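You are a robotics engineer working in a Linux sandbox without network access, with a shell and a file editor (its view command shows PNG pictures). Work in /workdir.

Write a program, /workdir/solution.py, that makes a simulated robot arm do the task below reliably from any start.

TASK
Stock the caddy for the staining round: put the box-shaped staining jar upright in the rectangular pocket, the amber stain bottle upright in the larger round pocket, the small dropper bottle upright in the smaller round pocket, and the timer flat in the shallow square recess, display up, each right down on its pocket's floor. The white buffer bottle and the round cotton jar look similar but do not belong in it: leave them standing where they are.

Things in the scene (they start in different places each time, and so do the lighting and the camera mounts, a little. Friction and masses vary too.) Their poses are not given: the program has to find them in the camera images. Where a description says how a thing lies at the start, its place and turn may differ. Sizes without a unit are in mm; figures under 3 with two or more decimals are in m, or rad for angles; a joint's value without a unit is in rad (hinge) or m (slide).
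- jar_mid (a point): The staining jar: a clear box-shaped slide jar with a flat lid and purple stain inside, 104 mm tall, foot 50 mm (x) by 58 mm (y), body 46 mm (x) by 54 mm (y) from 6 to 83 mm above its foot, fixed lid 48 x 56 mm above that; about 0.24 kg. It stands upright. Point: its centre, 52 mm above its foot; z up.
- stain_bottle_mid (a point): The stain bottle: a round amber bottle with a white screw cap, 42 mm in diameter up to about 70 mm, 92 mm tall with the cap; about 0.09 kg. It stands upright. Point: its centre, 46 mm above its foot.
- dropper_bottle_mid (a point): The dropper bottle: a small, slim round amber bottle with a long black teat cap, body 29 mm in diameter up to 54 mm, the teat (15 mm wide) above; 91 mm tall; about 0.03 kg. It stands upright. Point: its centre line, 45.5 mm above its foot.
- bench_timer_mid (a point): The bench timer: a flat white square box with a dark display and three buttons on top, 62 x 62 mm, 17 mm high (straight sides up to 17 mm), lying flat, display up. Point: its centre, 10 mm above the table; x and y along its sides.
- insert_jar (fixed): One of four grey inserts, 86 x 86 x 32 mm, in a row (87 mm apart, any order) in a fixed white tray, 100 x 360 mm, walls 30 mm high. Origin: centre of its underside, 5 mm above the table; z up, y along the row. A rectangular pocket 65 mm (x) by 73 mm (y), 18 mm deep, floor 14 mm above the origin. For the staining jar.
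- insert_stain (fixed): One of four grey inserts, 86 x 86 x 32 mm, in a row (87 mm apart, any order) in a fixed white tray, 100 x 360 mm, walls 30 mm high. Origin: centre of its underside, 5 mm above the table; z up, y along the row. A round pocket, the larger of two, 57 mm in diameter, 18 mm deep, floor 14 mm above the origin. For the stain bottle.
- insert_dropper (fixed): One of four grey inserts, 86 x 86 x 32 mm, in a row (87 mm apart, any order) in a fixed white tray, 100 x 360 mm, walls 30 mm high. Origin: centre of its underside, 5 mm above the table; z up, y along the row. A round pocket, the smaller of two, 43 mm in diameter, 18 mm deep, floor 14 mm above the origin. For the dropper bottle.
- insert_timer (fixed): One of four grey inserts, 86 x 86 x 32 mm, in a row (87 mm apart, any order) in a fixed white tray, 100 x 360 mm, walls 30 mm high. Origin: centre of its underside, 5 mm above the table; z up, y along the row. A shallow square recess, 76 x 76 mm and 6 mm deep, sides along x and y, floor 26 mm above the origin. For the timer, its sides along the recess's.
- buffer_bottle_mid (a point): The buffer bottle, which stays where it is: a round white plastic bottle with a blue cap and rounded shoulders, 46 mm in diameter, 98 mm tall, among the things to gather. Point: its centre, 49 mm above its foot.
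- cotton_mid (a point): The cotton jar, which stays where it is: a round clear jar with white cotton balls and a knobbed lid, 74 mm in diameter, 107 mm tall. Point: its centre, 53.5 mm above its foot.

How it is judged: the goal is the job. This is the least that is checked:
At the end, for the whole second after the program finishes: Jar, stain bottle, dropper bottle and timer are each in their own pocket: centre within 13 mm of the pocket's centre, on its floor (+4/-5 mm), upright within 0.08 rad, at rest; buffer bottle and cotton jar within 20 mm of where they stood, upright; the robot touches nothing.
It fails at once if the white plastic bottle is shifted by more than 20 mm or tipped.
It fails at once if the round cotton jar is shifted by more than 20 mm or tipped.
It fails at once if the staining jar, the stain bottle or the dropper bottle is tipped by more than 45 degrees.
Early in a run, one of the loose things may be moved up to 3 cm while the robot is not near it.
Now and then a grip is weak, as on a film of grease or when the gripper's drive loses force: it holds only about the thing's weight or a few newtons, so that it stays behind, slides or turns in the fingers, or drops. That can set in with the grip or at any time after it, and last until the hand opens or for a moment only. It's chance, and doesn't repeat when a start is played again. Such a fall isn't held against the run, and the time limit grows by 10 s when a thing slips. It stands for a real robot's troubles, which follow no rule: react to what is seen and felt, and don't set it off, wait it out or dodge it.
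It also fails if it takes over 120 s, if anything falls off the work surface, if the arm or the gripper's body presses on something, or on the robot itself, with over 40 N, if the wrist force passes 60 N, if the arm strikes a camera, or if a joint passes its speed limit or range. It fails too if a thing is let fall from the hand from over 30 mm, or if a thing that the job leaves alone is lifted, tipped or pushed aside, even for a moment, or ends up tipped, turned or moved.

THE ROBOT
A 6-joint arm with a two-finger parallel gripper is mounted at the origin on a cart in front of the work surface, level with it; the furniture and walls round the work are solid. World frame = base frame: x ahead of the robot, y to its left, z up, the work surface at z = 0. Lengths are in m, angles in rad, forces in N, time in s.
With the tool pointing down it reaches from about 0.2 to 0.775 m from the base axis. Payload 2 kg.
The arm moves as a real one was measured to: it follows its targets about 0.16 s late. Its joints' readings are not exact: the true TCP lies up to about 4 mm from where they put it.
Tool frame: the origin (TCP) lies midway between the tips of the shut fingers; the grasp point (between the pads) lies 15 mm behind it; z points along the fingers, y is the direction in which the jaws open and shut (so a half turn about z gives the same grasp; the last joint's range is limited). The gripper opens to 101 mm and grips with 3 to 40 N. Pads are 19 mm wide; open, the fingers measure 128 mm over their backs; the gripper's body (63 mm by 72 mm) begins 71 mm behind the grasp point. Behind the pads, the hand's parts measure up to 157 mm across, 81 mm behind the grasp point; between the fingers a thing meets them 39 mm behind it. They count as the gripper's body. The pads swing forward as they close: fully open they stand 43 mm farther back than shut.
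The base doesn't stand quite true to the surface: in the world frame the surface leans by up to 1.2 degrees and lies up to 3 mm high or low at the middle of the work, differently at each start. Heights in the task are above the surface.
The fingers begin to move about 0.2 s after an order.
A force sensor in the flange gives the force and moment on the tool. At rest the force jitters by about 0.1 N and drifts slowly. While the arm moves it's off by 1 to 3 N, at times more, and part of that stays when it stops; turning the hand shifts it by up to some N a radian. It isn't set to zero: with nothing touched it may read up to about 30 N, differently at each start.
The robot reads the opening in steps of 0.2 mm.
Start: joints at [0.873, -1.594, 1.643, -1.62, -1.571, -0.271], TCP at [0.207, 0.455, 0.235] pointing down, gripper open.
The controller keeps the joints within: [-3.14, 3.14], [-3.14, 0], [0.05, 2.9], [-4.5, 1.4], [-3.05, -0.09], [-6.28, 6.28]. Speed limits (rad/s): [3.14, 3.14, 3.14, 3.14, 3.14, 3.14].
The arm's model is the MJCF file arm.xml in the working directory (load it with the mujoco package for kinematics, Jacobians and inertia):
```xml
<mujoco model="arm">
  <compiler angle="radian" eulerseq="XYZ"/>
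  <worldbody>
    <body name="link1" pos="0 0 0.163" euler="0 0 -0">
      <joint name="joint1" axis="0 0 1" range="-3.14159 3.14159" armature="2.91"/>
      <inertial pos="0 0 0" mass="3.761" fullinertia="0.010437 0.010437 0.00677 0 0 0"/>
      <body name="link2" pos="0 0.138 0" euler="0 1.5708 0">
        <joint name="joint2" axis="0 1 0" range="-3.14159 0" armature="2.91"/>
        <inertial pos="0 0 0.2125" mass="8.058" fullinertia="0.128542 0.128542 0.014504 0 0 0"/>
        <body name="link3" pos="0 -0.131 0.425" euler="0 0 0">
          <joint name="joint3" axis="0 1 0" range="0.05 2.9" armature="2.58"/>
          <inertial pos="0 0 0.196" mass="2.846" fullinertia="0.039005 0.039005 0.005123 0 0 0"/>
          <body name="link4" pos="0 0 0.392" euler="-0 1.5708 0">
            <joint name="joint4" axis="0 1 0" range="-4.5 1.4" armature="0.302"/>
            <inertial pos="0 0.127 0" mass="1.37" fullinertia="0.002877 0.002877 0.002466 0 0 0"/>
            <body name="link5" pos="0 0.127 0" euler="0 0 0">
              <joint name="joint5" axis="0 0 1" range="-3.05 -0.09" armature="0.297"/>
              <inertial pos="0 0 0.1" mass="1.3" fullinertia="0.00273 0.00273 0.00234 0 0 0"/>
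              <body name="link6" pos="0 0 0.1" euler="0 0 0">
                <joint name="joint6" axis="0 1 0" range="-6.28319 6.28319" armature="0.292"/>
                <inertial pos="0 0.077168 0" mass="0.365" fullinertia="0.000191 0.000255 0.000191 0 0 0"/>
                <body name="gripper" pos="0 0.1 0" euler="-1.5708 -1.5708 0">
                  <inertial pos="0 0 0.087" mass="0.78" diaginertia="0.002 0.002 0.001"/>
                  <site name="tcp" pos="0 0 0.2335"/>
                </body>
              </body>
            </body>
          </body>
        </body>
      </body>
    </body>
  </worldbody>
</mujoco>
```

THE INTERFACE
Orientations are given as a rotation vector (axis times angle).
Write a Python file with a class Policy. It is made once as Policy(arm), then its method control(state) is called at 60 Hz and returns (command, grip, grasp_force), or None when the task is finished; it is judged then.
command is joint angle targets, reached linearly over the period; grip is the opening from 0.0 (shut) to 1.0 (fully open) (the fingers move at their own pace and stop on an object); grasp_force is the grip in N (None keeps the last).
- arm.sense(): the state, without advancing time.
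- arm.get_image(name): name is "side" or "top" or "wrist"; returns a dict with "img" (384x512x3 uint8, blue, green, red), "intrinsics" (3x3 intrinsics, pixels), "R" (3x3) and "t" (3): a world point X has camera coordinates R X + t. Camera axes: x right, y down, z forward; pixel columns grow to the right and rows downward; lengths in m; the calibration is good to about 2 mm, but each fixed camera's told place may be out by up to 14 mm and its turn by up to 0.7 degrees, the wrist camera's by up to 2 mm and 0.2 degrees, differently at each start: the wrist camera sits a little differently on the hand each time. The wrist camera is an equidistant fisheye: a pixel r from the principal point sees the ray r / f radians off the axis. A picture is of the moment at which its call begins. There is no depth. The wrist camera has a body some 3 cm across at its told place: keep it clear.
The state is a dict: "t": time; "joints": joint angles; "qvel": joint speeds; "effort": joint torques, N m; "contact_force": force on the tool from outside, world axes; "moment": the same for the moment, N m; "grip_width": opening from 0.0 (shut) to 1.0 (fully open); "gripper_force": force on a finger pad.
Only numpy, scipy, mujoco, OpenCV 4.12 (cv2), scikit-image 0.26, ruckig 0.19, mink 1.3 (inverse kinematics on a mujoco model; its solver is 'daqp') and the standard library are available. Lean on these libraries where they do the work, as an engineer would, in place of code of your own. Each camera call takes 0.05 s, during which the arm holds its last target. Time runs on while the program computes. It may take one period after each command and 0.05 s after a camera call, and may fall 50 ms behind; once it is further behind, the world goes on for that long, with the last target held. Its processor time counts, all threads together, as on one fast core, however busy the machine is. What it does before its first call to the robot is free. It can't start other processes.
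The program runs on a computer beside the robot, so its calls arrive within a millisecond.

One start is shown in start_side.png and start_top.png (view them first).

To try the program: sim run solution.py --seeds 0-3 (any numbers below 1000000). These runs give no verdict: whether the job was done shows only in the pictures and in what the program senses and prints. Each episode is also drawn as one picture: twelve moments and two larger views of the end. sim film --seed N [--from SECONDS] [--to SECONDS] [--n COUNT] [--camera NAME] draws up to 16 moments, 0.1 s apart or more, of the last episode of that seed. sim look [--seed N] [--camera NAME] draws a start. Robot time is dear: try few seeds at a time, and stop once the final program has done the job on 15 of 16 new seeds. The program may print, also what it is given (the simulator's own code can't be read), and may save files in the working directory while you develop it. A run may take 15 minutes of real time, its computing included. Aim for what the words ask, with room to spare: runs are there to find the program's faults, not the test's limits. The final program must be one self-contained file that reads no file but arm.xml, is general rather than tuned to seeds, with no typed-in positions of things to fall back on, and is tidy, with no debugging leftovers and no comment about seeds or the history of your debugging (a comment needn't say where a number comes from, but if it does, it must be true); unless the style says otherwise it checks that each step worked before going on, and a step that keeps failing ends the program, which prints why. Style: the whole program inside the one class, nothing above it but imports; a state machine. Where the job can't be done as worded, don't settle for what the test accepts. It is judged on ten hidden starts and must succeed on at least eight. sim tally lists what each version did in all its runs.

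View /workdir/start_side.png

View /workdir/start_top.png

```bash
cd /workdir; ls -la; cat arm.xml; sim --help; nproc; python -V
```

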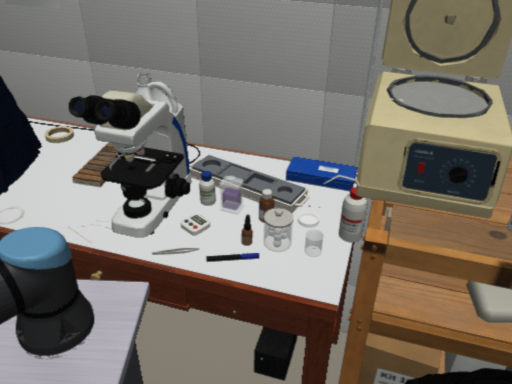

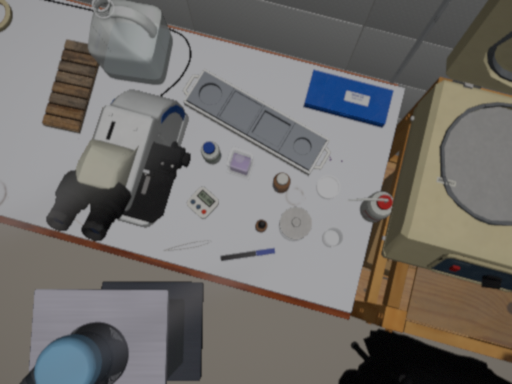

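```text
total 468
drwxr-xr-x  3 agent agent   4096 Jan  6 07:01 .
drwxr-xr-x 23 root  root    4096 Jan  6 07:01 ..
-rw-r--r--  1 agent agent   1909 Jan  1  1970 arm.xml
drwxr-xr-x  2 agent agent   4096 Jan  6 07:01 pics
-rw-r--r--  1 agent agent 252268 Jan  1  1970 start_side.png
-rw-r--r--  1 agent agent 206299 Jan  1  1970 start_top.png
<mujoco model="arm">
  <compiler angle="radian" eulerseq="XYZ"/>
  <worldbody>
    <body name="link1" pos="0 0 0.163" euler="0 0 -0">
      <joint name="joint1" axis="0 0 1" range="-3.14159 3.14159" armature="2.91"/>
      <inertial pos="0 0 0" mass="3.761" fullinertia="0.010437 0.010437 0.00677 0 0 0"/>
      <body name="link2" pos="0 0.138 0" euler="0 1.5708 0">
        <joint name="joint2" axis="0 1 0" range="-3.14159 0" armature="2.91"/>
        <inertial pos="0 0 0.2125" mass="8.058" fullinertia="0.128542 0.128542 0.014504 0 0 0"/>
        <body name="link3" pos="0 -0.131 0.425" euler="0 0 0">
          <joint name="joint3" axis="0 1 0" range="0.05 2.9" armature="2.58"/>
          <inertial pos="0 0 0.196" mass="2.846" fullinertia="0.039005 0.039005 0.005123 0 0 0"/>
          <body name="link4" pos="0 0 0.392" euler="-0 1.5708 0">
            <joint name="joint4" axis="0 1 0" range="-4.5 1.4" armature="0.302"/>
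            <inertial pos="0 0.127 0" mass="1.37" fullinertia="0.002877 0.002877 0.002466 0 0 0"/>
            <body name="link5" pos="0 0.127 0" euler="0 0 0">
              <joint name="joint5" axis="0 0 1" range="-3.05 -0.09" armature="0.297"/>
              <inertial pos="0 0 0.1" mass="1.3" fullinertia="0.00273 0.00273 0.00234 0 0 0"/>
              <body name="link6" pos="0 0 0.1" euler="0 0 0">
                <joint name="joint6" axis="0 1 0" range="-6.28319 6.28319" armature="0.292"/>
                <inertial pos="0 0.077168 0" mass="0.365" fullinertia="0.000191 0.000255 0.000191 0 0 0"/>
                <body name="gripper" pos="0 0.1 0" euler="-1.5708 -1.5708 0">
                  <inertial pos="0 0 0.087" mass="0.78" diaginertia="0.002 0.002 0.001"/>
                  <site name="tcp" pos="0 0 0.2335"/>
                </body>
              </body>
            </body>
          </body>
        </body>
      </body>
    </body>
  </worldbody>
</mujoco>usage: sim [-h] {run,look,film,tally} ...

positional arguments:
  {run,look,film,tally}

options:
  -h, --help            show this help message and exit
4
Python 3.13.15
```

```bash
cd /workdir; sim run -h; sim look -h; sim film -h; for s in 0 1 2 3; do sim look --seed $s; done; ls pics
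```

```text
usage: sim run [-h] [--seeds SEEDS] [--film] program

positional arguments:
  program

options:
  -h, --help     show this help message and exit
  --seeds SEEDS
  --film
usage: sim look [-h] [--seed SEED] [--camera CAMERA]

options:
  -h, --help       show this help message and exit
  --seed SEED
  --camera CAMERA
usage: sim film [-h] [--seed SEED] [--from START] [--to STOP] [--n N]
                [--camera CAMERA]

options:
  -h, --help       show this help message and exit
  --seed SEED
  --from START
  --to STOP
  --n N
  --camera CAMERA
picture: /workdir/pics/look_1.png
picture: /workdir/pics/look_2.png
picture: /workdir/pics/look_3.png
picture: /workdir/pics/look_4.png
look_1.png
look_2.png
look_3.png
look_4.png
```

View /workdir/pics/look_1.png

View /workdir/pics/look_2.png

View /workdir/pics/look_3.png

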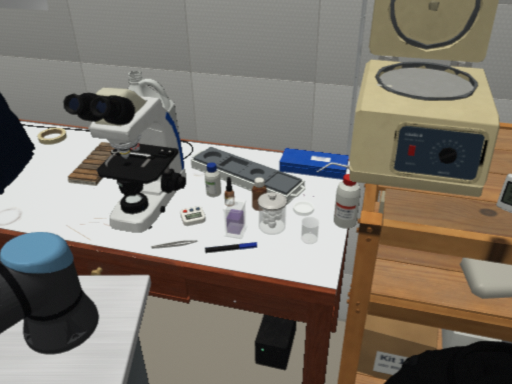

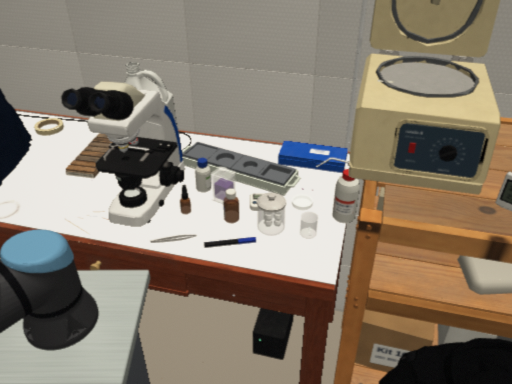

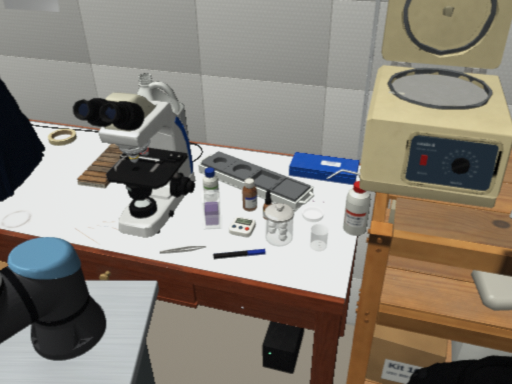

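```bash
cd /workdir; mkdir -p dev data; cat > dev/cap0.py <<'E'
import numpy as np, pickle, time, os
class Policy:
    def __init__(s, arm):
        s.arm=arm
    def control(s, st):
        d={n:s.arm.get_image(n) for n in ("side","top","wrist")}
        d['st']=st
        k=len([f for f in os.listdir('/workdir/data') if f.startswith('c0_')])
        pickle.dump(d,open(f'/workdir/data/c0_{k}.pkl','wb'))
        np.set_printoptions(precision=4,suppress=True)
        print(st)
        for n in ("side","top","wrist"):
            print(n,d[n].keys(),d[n]['intrinsics'].ravel(),d[n]['R'].ravel(),-d[n]['R'].T@d[n]['t'])
        return None
E
sim run dev/cap0.py --seeds 0-1; ls data pics
```

```text
seed 0: ran (1.45 s)
  peaks (forces smoothed over 0.04 s; joint_speed as a share of its limit): {'wrist_N': 0.02, 'joint_speed': 0.0}
  printed:
    {'t': 0.0, 'joints': array([ 0.8727, -1.5939,  1.6434, -1.6203, -1.5708, -0.2713]), 'qvel': array([ 0.0012, -0.0006, -0.0025, -0.0009, -0.0016,  0.0002]), 'effort': array([ -0.0332, -22.0407, -22.4767,  -2.3787,  -0.0104,   0.0023]), 'contact_force': array([ 2.7065,  4.9713, -8.3122]), 'moment': array([ 0.1183, -0.1554, -0.0538]), 'gripper_force': 0.0, 'grip_width': 0.9997619047619049}
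    side dict_keys(['img', 'intrinsics', 'R', 't']) [486.9309   0.     251.008    0.     486.9309 188.3325   0.       0.
       1.    ] [ 0.0067 -0.9995 -0.0318 -0.5682  0.0224 -0.8226  0.8228  0.0236 -0.5678] [-0.691  -0.4274  0.8069]
    top dict_keys(['img', 'intrinsics', 'R', 't']) [565.8905   0.     256.4692   0.     565.8905 185.7309   0.       0.
       1.    ] [-0.0031 -1.     -0.0094 -0.9846  0.0047 -0.1746  0.1747  0.0087 -0.9846] [ 0.194  -0.3813  1.3654]
    wrist dict_keys(['img', 'intrinsics', 'R', 't']) [308.9913   0.     245.8437   0.     308.9913 192.5153   0.       0.
       1.    ] [ 0.9104 -0.4137  0.001  -0.3742 -0.8224  0.4285 -0.1764 -0.3905 -0.9035] [0.2521 0.5434 0.4086]
seed 1: ran (1.45 s)
  peaks (forces smoothed over 0.04 s; joint_speed as a share of its limit): {'wrist_N': 0.02, 'joint_speed': 0.0}
  printed:
    {'t': 0.0, 'joints': array([ 0.8727, -1.5939,  1.6434, -1.6203, -1.5708, -0.2713]), 'qvel': array([-0.0004,  0.0005, -0.0017, -0.0004,  0.0021,  0.0014]), 'effort': array([ -0.4478, -21.2197, -22.5259,  -2.4118,  -0.0119,   0.0053]), 'contact_force': array([ 0.6766, -4.9037, -2.1478]), 'moment': array([-0.047 ,  0.0238, -0.0603]), 'gripper_force': 0.0, 'grip_width': 0.9997619047619049}
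    side dict_keys(['img', 'intrinsics', 'R', 't']) [486.9309   0.     251.008    0.     486.9309 188.3325   0.       0.
       1.    ] [-0.0029 -1.     -0.0043 -0.6028  0.0052 -0.7978  0.7979  0.0003 -0.6028] [-0.6596 -0.4133  0.8462]
    top dict_keys(['img', 'intrinsics', 'R', 't']) [565.8905   0.     256.4692   0.     565.8905 185.7309   0.       0.
       1.    ] [-0.0188 -0.9998 -0.     -0.9907  0.0187 -0.1351  0.1351 -0.0025 -0.9908] [ 0.2058 -0.3723  1.3551]
    wrist dict_keys(['img', 'intrinsics', 'R', 't']) [308.9913   0.     245.8437   0.     308.9913 192.5153   0.       0.
       1.    ] [ 0.9104 -0.4137  0.001  -0.3742 -0.8224  0.4285 -0.1764 -0.3905 -0.9035] [0.2521 0.5434 0.4086]
2 run
data:
c0_0.pkl
c0_1.pkl

pics:
look_1.png
look_2.png
look_3.png
look_4.png
```

```bash
cd /workdir; cat > dev/u.py <<'E'
import numpy as np, pickle, cv2, mujoco
np.set_printoptions(precision=4,suppress=True,linewidth=150)
M=mujoco.MjModel.from_xml_path('/workdir/arm.xml'); D=mujoco.MjData(M)
def fk(q):
    D.qpos[:]=q; mujoco.mj_kinematics(M,D); return D.site_xpos[0].copy(), D.site_xmat[0].reshape(3,3).copy()
def proj(c,X,fish=False):
    P=np.asarray(X,float)@c['R'].T+c['t']; K=c['intrinsics']
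    if fish:
        r=np.hypot(P[...,0],P[...,1]); s=np.arctan2(r,P[...,2])/np.maximum(r,1e-9)
    else: s=1/P[...,2]
    return np.stack([K[0,0]*P[...,0]*s+K[0,2],K[1,1]*P[...,1]*s+K[1,2]],-1)
def ray(c,uv,fish=False):
    K=c['intrinsics']; p=(np.array(uv,float)-K[:2,2])/K[0,0]
    if fish:
        r=np.linalg.norm(p); d=np.r_[p*np.sin(r)/r,np.cos(r)]
    else: d=np.r_[p,1]
    d=c['R'].T@d
    return -c['R'].T@c['t'], d/np.linalg.norm(d)
def tri(rs):
    A=sum(np.eye(3)-np.outer(d,d) for o,d in rs); b=sum((np.eye(3)-np.outer(d,d))@o for o,d in rs)
    return np.linalg.solve(A,b)
def ortho(c,z,x0,x1,y0,y1,res,fish=False):
    xs=np.arange(x1,x0,-res); ys=np.arange(y1,y0,-res)
    X,Y=np.meshgrid(xs,ys,indexing='ij')
    uv=proj(c,np.stack([X,Y,X*0+z],-1),fish).astype(np.float32)
    return cv2.remap(c['img'],uv[...,0],uv[...,1],cv2.INTER_CUBIC)
def grid(im,x1,y1,res,step=.1):
    im=im.copy()
    for x in np.arange(-1,1.5,step):
        r=int(round((x1-x)/res))
        if 0<=r<im.shape[0]: cv2.line(im,(0,r),(im.shape[1],r),(0,200,0),1); cv2.putText(im,'%.1f'%x,(0,r),0,.4,(0,0,255))
        c=int(round((y1-x)/res))
        if 0<=c<im.shape[1]: cv2.line(im,(c,0),(c,im.shape[0]),(0,200,0),1); cv2.putText(im,'%.1f'%x,(c,12),0,.4,(0,0,255))
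    return im
E
cat > dev/a.py <<'E'
from u import *
d=pickle.load(open('../data/c0_0.pkl','rb'))
p,R=fk(d['st']['joints']); c=d['wrist']
print(p,R); print('cam in tool',R.T@(-c['R'].T@c['t']-p)); print(c['R']@R)
cv2.imwrite('../pics/o.png',grid(ortho(d['top'],0,-.1,.9,-.8,.3,.001),.9,.3,.001))
cv2.imwrite('../pics/w.png',cv2.resize(d['wrist']['img'],None,fx=2,fy=2))
cv2.imwrite('../pics/s.png',cv2.resize(d['side']['img'],None,fx=3,fy=3,interpolation=cv2.INTER_CUBIC))
cv2.imwrite('../pics/t.png',cv2.resize(d['top']['img'],None,fx=3,fy=3,interpolation=cv2.INTER_CUBIC))
E
cd dev; python a.py
```

View /workdir/pics/o.png

View /workdir/pics/w.png

View /workdir/pics/s.png

View /workdir/pics/t.png

```text
[0.207  0.4551 0.235 ] [[ 0.4139  0.9103 -0.    ]
 [ 0.9103 -0.4139 -0.    ]
 [-0.      0.     -1.    ]]
cam in tool [ 0.099   0.0045 -0.1736]
[[ 0.0003  1.     -0.001 ]
 [-0.9035 -0.0002 -0.4285]
 [-0.4285  0.0011  0.9035]]
```

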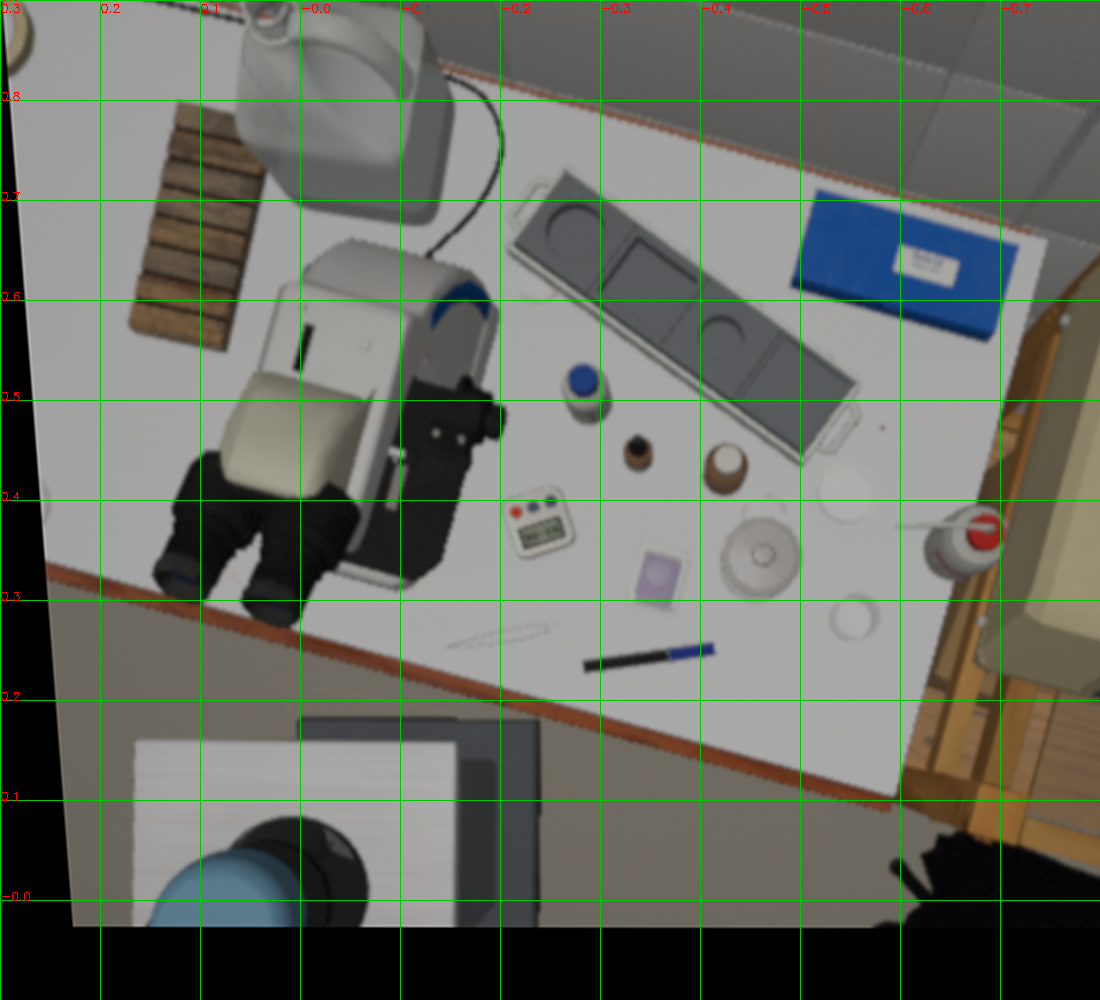

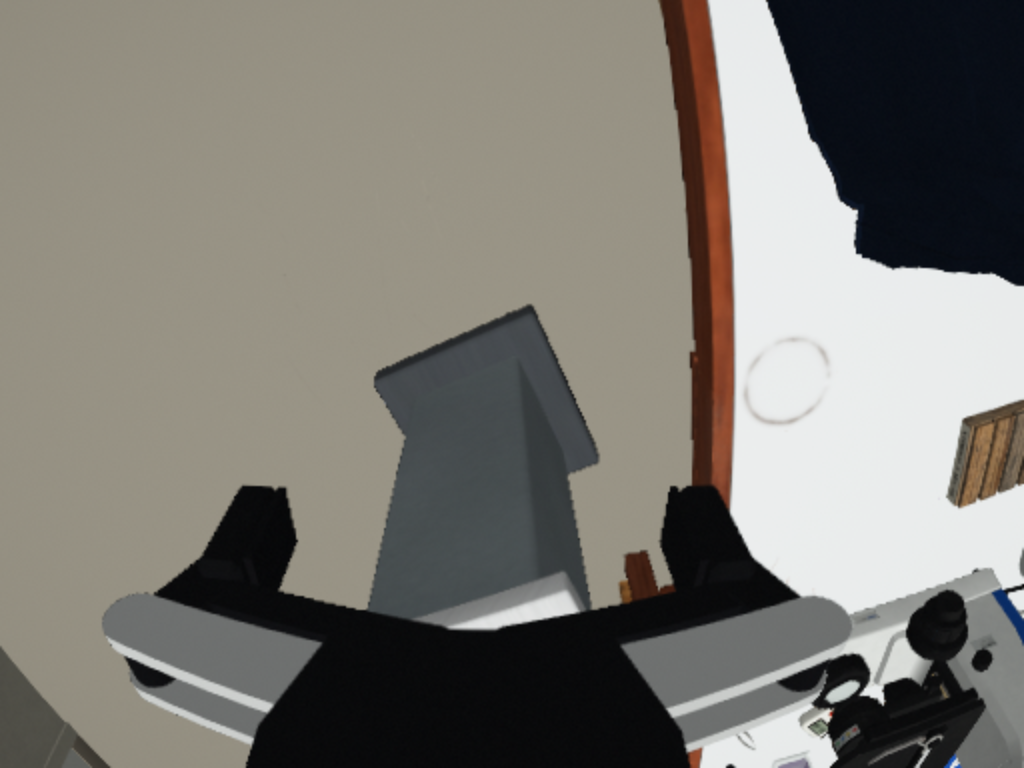

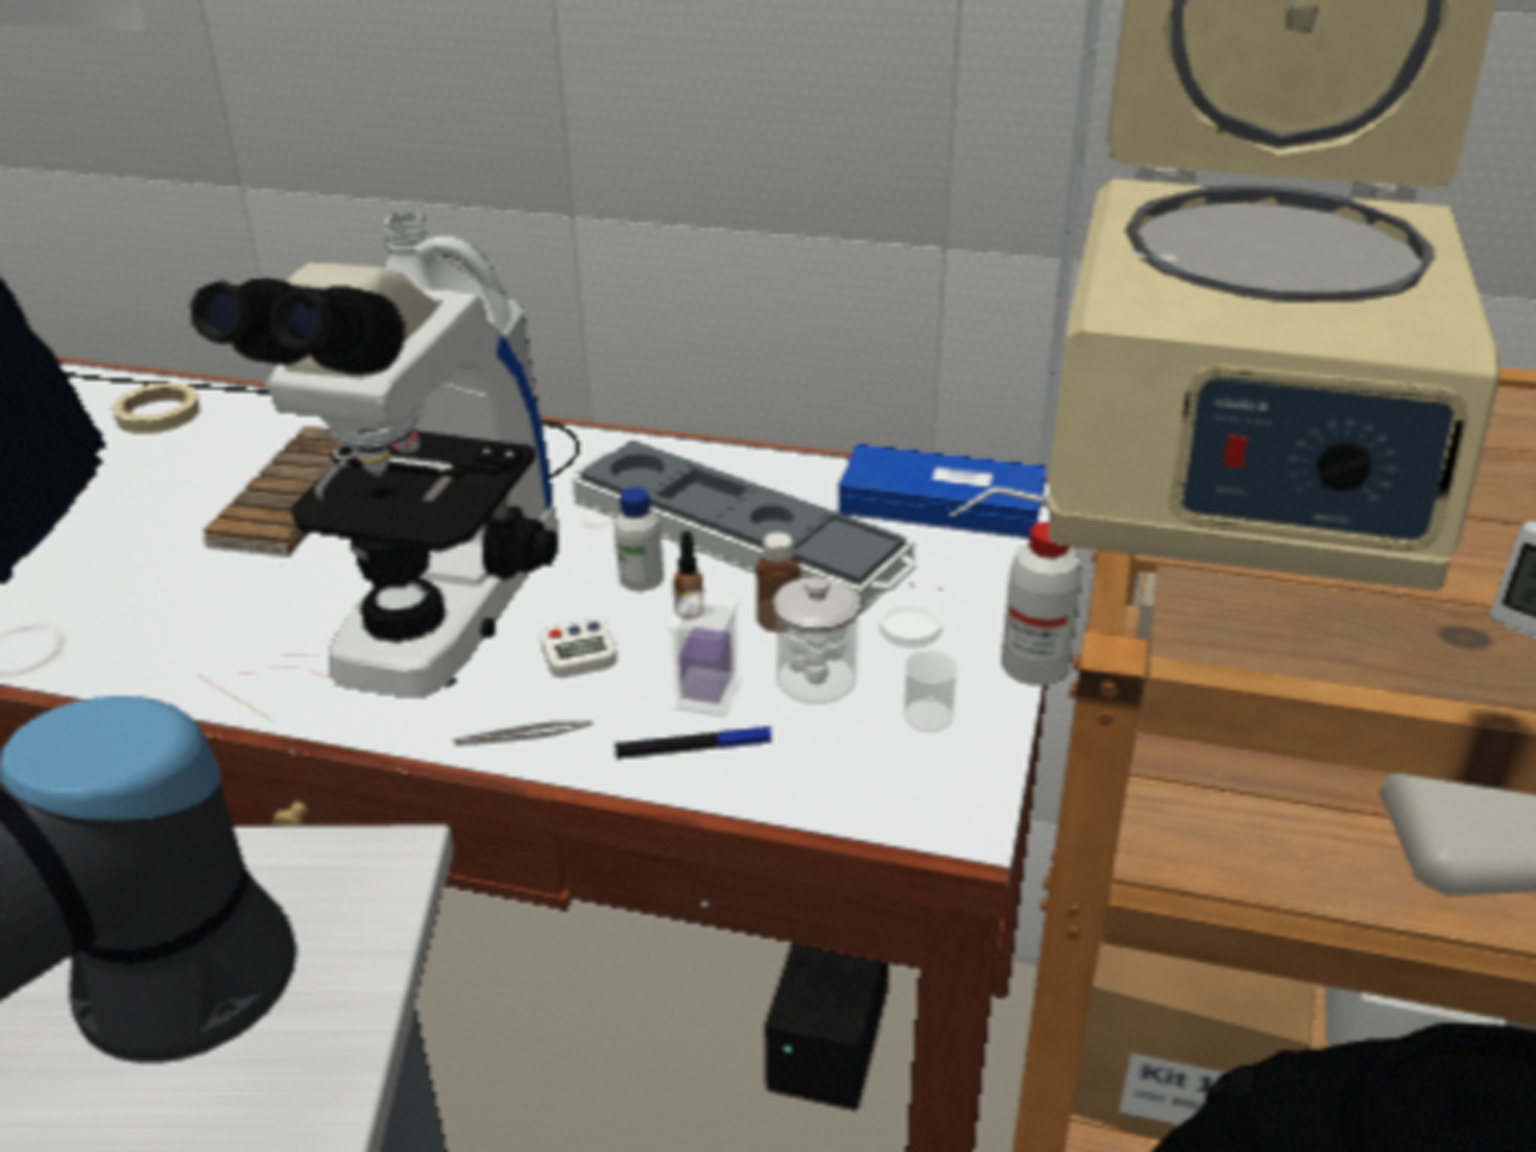

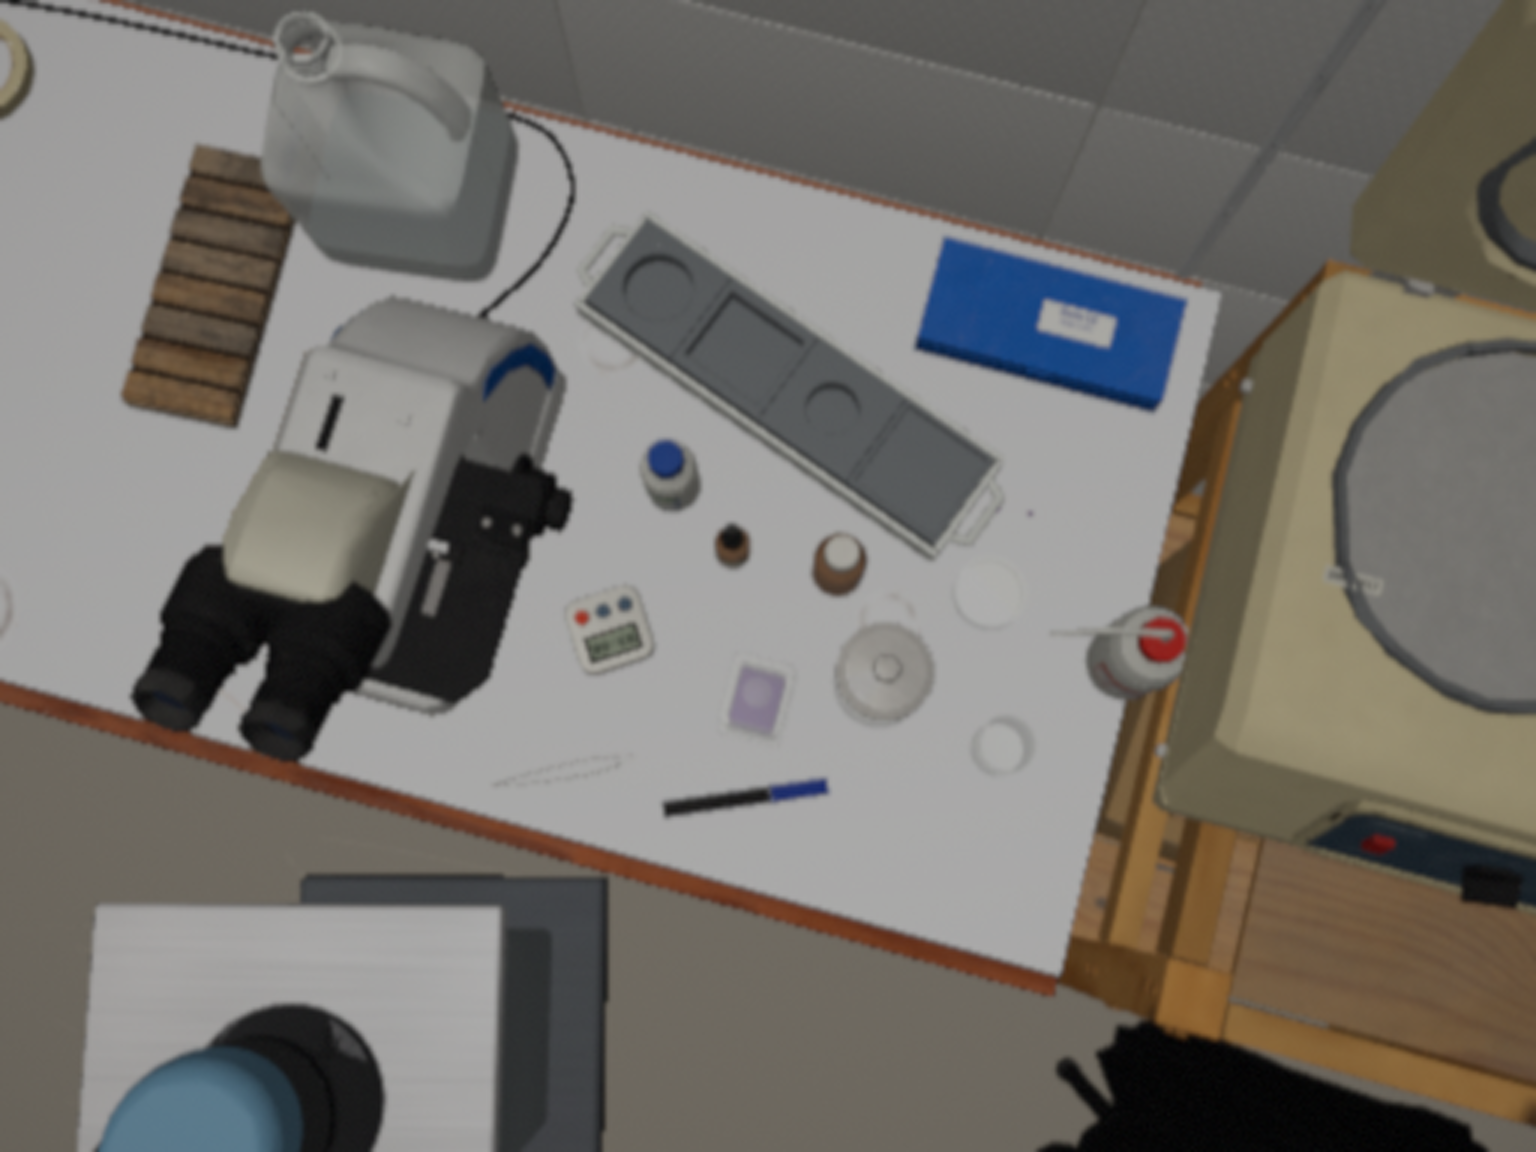

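```bash
cd /workdir/dev; cat > a.py <<'E'
from u import *
d=pickle.load(open('../data/c0_0.pkl','rb'))
def T(n,s,t):
    rs=[ray(d['side'],(np.array(s)-1)/3),ray(d['top'],(np.array(t)-1)/3)]
    X=tri(rs); print(n,X,[round(np.linalg.norm(np.cross(X-o,dd)),4) for o,dd in rs])
T('eyeR',(303,320),(275,745));T('eyeL',(220,310),(165,712))
T('headtop back R',(385,267),(400,490));T('headtop back L',(310,265),(270,455))
T('arm top R',(478,295),(465,392)); T('blue top',(503,342),(490,392))
T('knob',(550,545),(568,505)); T('stage BR',(533,450),(530,480)); T('stage FR',(478,538),(470,640))
T('jug',(405,217),(305,38)); T('wash cap',(1048,530),(1163,638)); T('nozzle',(952,515),(1052,633))
T('centrifuge FL bot',(1050,515),(1160,795)); T('centr FL top',(1072,335),(1235,745)); T('centr BL top',(1105,185),(1335,275))
T('bluecap',(635,493),(665,458));T('whitecap',(778,540),(842,551));T('teat',(686,535),(732,537));T('knob cotton',(817,585),(887,667))
T('tray corner',(633,445),(648,220));T('tray c',(907,540),(998,461));T('tray c',(862,583),(932,545))
T('tablecorner',(1010,868),(1058,975)); T('beaker',(931,665),(1003,746))
T('red btn',(555,633),(582,617))
E
python a.py; cd ..; for s in 4 5 6 7 8 9 10 11 12 13 14 15; do sim look --seed $s --camera top; done; python -c "
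import cv2,numpy as np
ims=[cv2.imread(f'pics/look_{i}.png') for i in range(5,17)]
print(ims[0].shape)
ims=[cv2.resize(i[40:290,130:400],None,fx=1.6,fy=1.6,interpolation=cv2.INTER_CUBIC) for i in ims]
cv2.imwrite('pics/m.png',np.vstack([np.hstack(ims[i:i+4]) for i in (0,4,8)]))"
```

View /workdir/pics/m.png

```text
eyeR [ 0.2611 -0.0843  0.3715] [np.float64(0.0019), np.float64(0.0019)]
eyeL [ 0.2806 -0.0189  0.3722] [np.float64(0.0018), np.float64(0.0018)]
headtop back R [ 0.4162 -0.1254  0.343 ] [np.float64(0.0182), np.float64(0.0182)]
headtop back L [ 0.4417 -0.0488  0.336 ] [np.float64(0.0109), np.float64(0.0109)]
arm top R [ 0.4982 -0.1652  0.2816] [np.float64(0.0049), np.float64(0.0049)]
blue top [ 0.5133 -0.1752  0.2288] [np.float64(0.002), np.float64(0.002)]
knob [ 0.4741 -0.203   0.0327] [np.float64(0.0041), np.float64(0.0041)]
stage BR [ 0.4712 -0.1941  0.1399] [np.float64(0.0014), np.float64(0.0014)]
stage FR [ 0.3551 -0.1545  0.1213] [np.float64(0.0064), np.float64(0.0064)]
jug [ 0.7654 -0.0402  0.253 ] [np.float64(0.0039), np.float64(0.0039)]
wash cap [ 0.3544 -0.6548  0.1169] [np.float64(0.0053), np.float64(0.0053)]
nozzle [ 0.3562 -0.5715  0.1329] [np.float64(0.0043), np.float64(0.0043)]
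centrifuge FL bot [ 0.2362 -0.6289  0.2084] [np.float64(0.0042), np.float64(0.0042)]
centr FL top [ 0.2609 -0.641   0.3456] [np.float64(0.008), np.float64(0.008)]
centr BL top [ 0.553  -0.7188  0.347 ] [np.float64(0.0071), np.float64(0.0071)]
bluecap [ 0.5034 -0.2845  0.0711] [np.float64(0.003), np.float64(0.003)]
whitecap [ 0.4305 -0.422   0.0618] [np.float64(0.0037), np.float64(0.0037)]
teat [ 0.442  -0.3363  0.062 ] [np.float64(0.0035), np.float64(0.0035)]
knob cotton [ 0.338  -0.4551  0.0757] [np.float64(0.0034), np.float64(0.0034)]
tray corner [ 0.7294 -0.2613 -0.0051] [np.float64(0.0047), np.float64(0.0047)]
tray c [ 0.5162 -0.5511  0.0018] [np.float64(0.0057), np.float64(0.0057)]
tray c [ 0.4466 -0.4992 -0.0003] [np.float64(0.0021), np.float64(0.0021)]
tablecorner [ 0.1026 -0.5948 -0.0278] [np.float64(0.0024), np.float64(0.0024)]
beaker [ 0.2808 -0.5486  0.0307] [np.float64(0.0024), np.float64(0.0024)]
red btn [ 0.3894 -0.212  -0.0092] [np.float64(0.0028), np.float64(0.0028)]
picture: /workdir/pics/look_5.png
picture: /workdir/pics/look_6.png
picture: /workdir/pics/look_7.png
picture: /workdir/pics/look_8.png
picture: /workdir/pics/look_9.png
picture: /workdir/pics/look_10.png
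picture: /workdir/pics/look_11.png
picture: /workdir/pics/look_12.png
picture: /workdir/pics/look_13.png
picture: /workdir/pics/look_14.png
picture: /workdir/pics/look_15.png
picture: /workdir/pics/look_16.png
(384, 512, 3)
```

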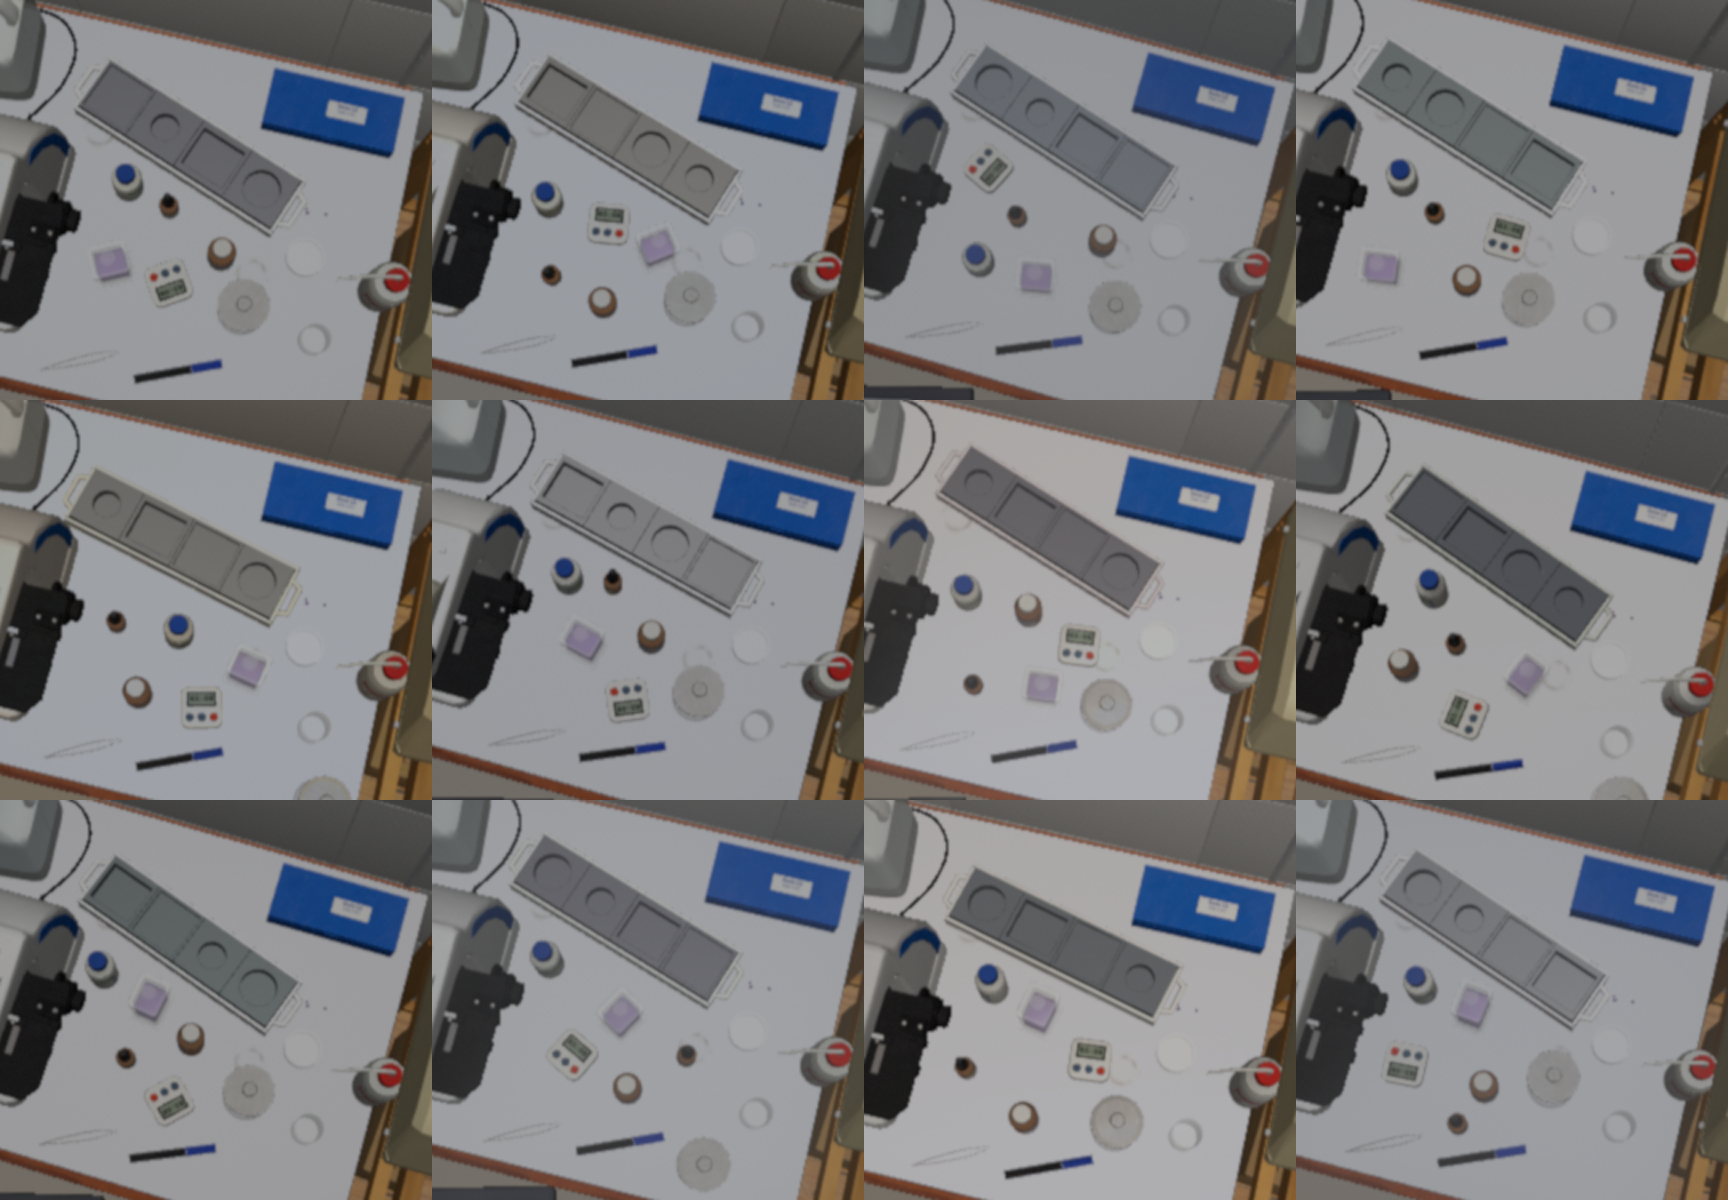

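```bash
cd /workdir; cat > dev/cap1.py <<'E'
import numpy as np, pickle, time, os, mujoco
from scipy.spatial.transform import Rotation as Ro
class Policy:
    def __init__(s, arm):
        s.arm=arm; s.M=mujoco.MjModel.from_xml_path('arm.xml'); s.D=mujoco.MjData(s.M); s.g=s.run(); s.grip=1.0; s.q=None; s.log=[]
    def fk(s,q):
        s.D.qpos[:]=q; mujoco.mj_kinematics(s.M,s.D); mujoco.mj_comPos(s.M,s.D); return s.D.site_xpos[0].copy(), s.D.site_xmat[0].reshape(3,3).copy()
    def ik(s,p,R,q):
        q=q.copy(); J=np.zeros((6,6))
        for i in range(100):
            a,b=s.fk(q); e=np.r_[p-a,Ro.from_matrix(R@b.T).as_rotvec()]
            if np.abs(e).max()<1e-6: break
            mujoco.mj_jacSite(s.M,s.D,J[:3],J[3:],0); dq=np.linalg.solve(J,e); q+=dq*min(1,.2/np.abs(dq).max())
        return q
    def R(s,yaw,tilt=0): return (Ro.from_euler('z',yaw)*Ro.from_euler('x',np.pi)*Ro.from_euler('y',tilt)).as_matrix()
    def go(s,p,yaw,tilt=0,q=None):
        if q is None: q=s.ik(np.array(p),s.R(yaw,tilt),s.q)
        q0=s.q.copy(); n=int(60*max(.8,np.abs(q-q0).max()/.9))
        for i in range(1,n+1):
            u=i/n; s.q=q0+(q-q0)*u**3*(10-15*u+6*u*u); yield
        for i in range(24): yield
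    def snap(s,names=('wrist',)):
        d={n:s.arm.get_image(n) for n in names}; d['st']=s.arm.sense(); d['q']=s.q.copy(); s.out.append(d)
    def run(s):
        s.out=[]; s.snap(('side','top','wrist'))
        k=len([f for f in os.listdir('/workdir/data') if f.startswith('c1_')])
        yield from s.go([.207,.40,.52],1.14)
        if k==0:
            for p,y in (([.3,.15,.52],1.14),([.35,.0,.52],.7),([.35,-.15,.52],0),([.3,-.2,.52],-1.0),([.45,-.25,.52],-1.57)):
                yield from s.go(p,y); s.snap()
        else:
            yield from s.go([.42,0,.52],0)
        yield from s.go([.36,-.36,.5],-.8); s.snap()
        for p,y in (([.42,-.36,.3],-.6),([.5,-.36,.22],-.6),([.38,-.36,.2],-.6),([.36,-.36,.2],-1.9),([.36,-.36,.2],-3.0),([.42,-.36,.2],-1.9),([.55,-.38,.17],-1.9),([.55,-.38,.17],-.6)):
            yield from s.go(p,y); s.snap(('wrist','side','top') if k==0 else ('wrist',))
        if k==0:
          for g in (.8,.6,.4,.2,0):
            s.grip=g
            for i in range(50): yield
            s.snap()
        pickle.dump((s.out,s.log),open(f'/workdir/data/c1_{k}.pkl','wb'))
    def control(s, st):
        if s.q is None: s.q=st['joints'].copy()
        s.log.append((st,s.q.copy(),s.grip))
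        try: next(s.g)
        except StopIteration: return None
        return s.q,s.grip,20
E
sim run dev/cap1.py --seeds 0; ls pics | tail -3
cat > dev/mont.py <<'E'
from u import *
import sys
o,l=pickle.load(open(sys.argv[1],'rb'))
ims=[d['wrist']['img'] for d in o[1:]]
while len(ims)%4: ims.append(ims[0]*0)
cv2.imwrite('/workdir/pics/m.png',np.vstack([np.hstack(ims[i:i+4]) for i in range(0,len(ims),4)]))
E
cd dev; python mont.py ../data/c1_0.pkl
```

View /workdir/pics/m.png

```text
seed 0: ran (28.12 s, 0.07 s of it while the program computed)
  peaks (forces smoothed over 0.04 s; joint_speed as a share of its limit): {'wrist_N': 2.4, 'joint_speed': 0.52}
seed 0 drawn, picture: /workdir/pics/film_3_0.png
1 run
s.png
t.png
w.png
```

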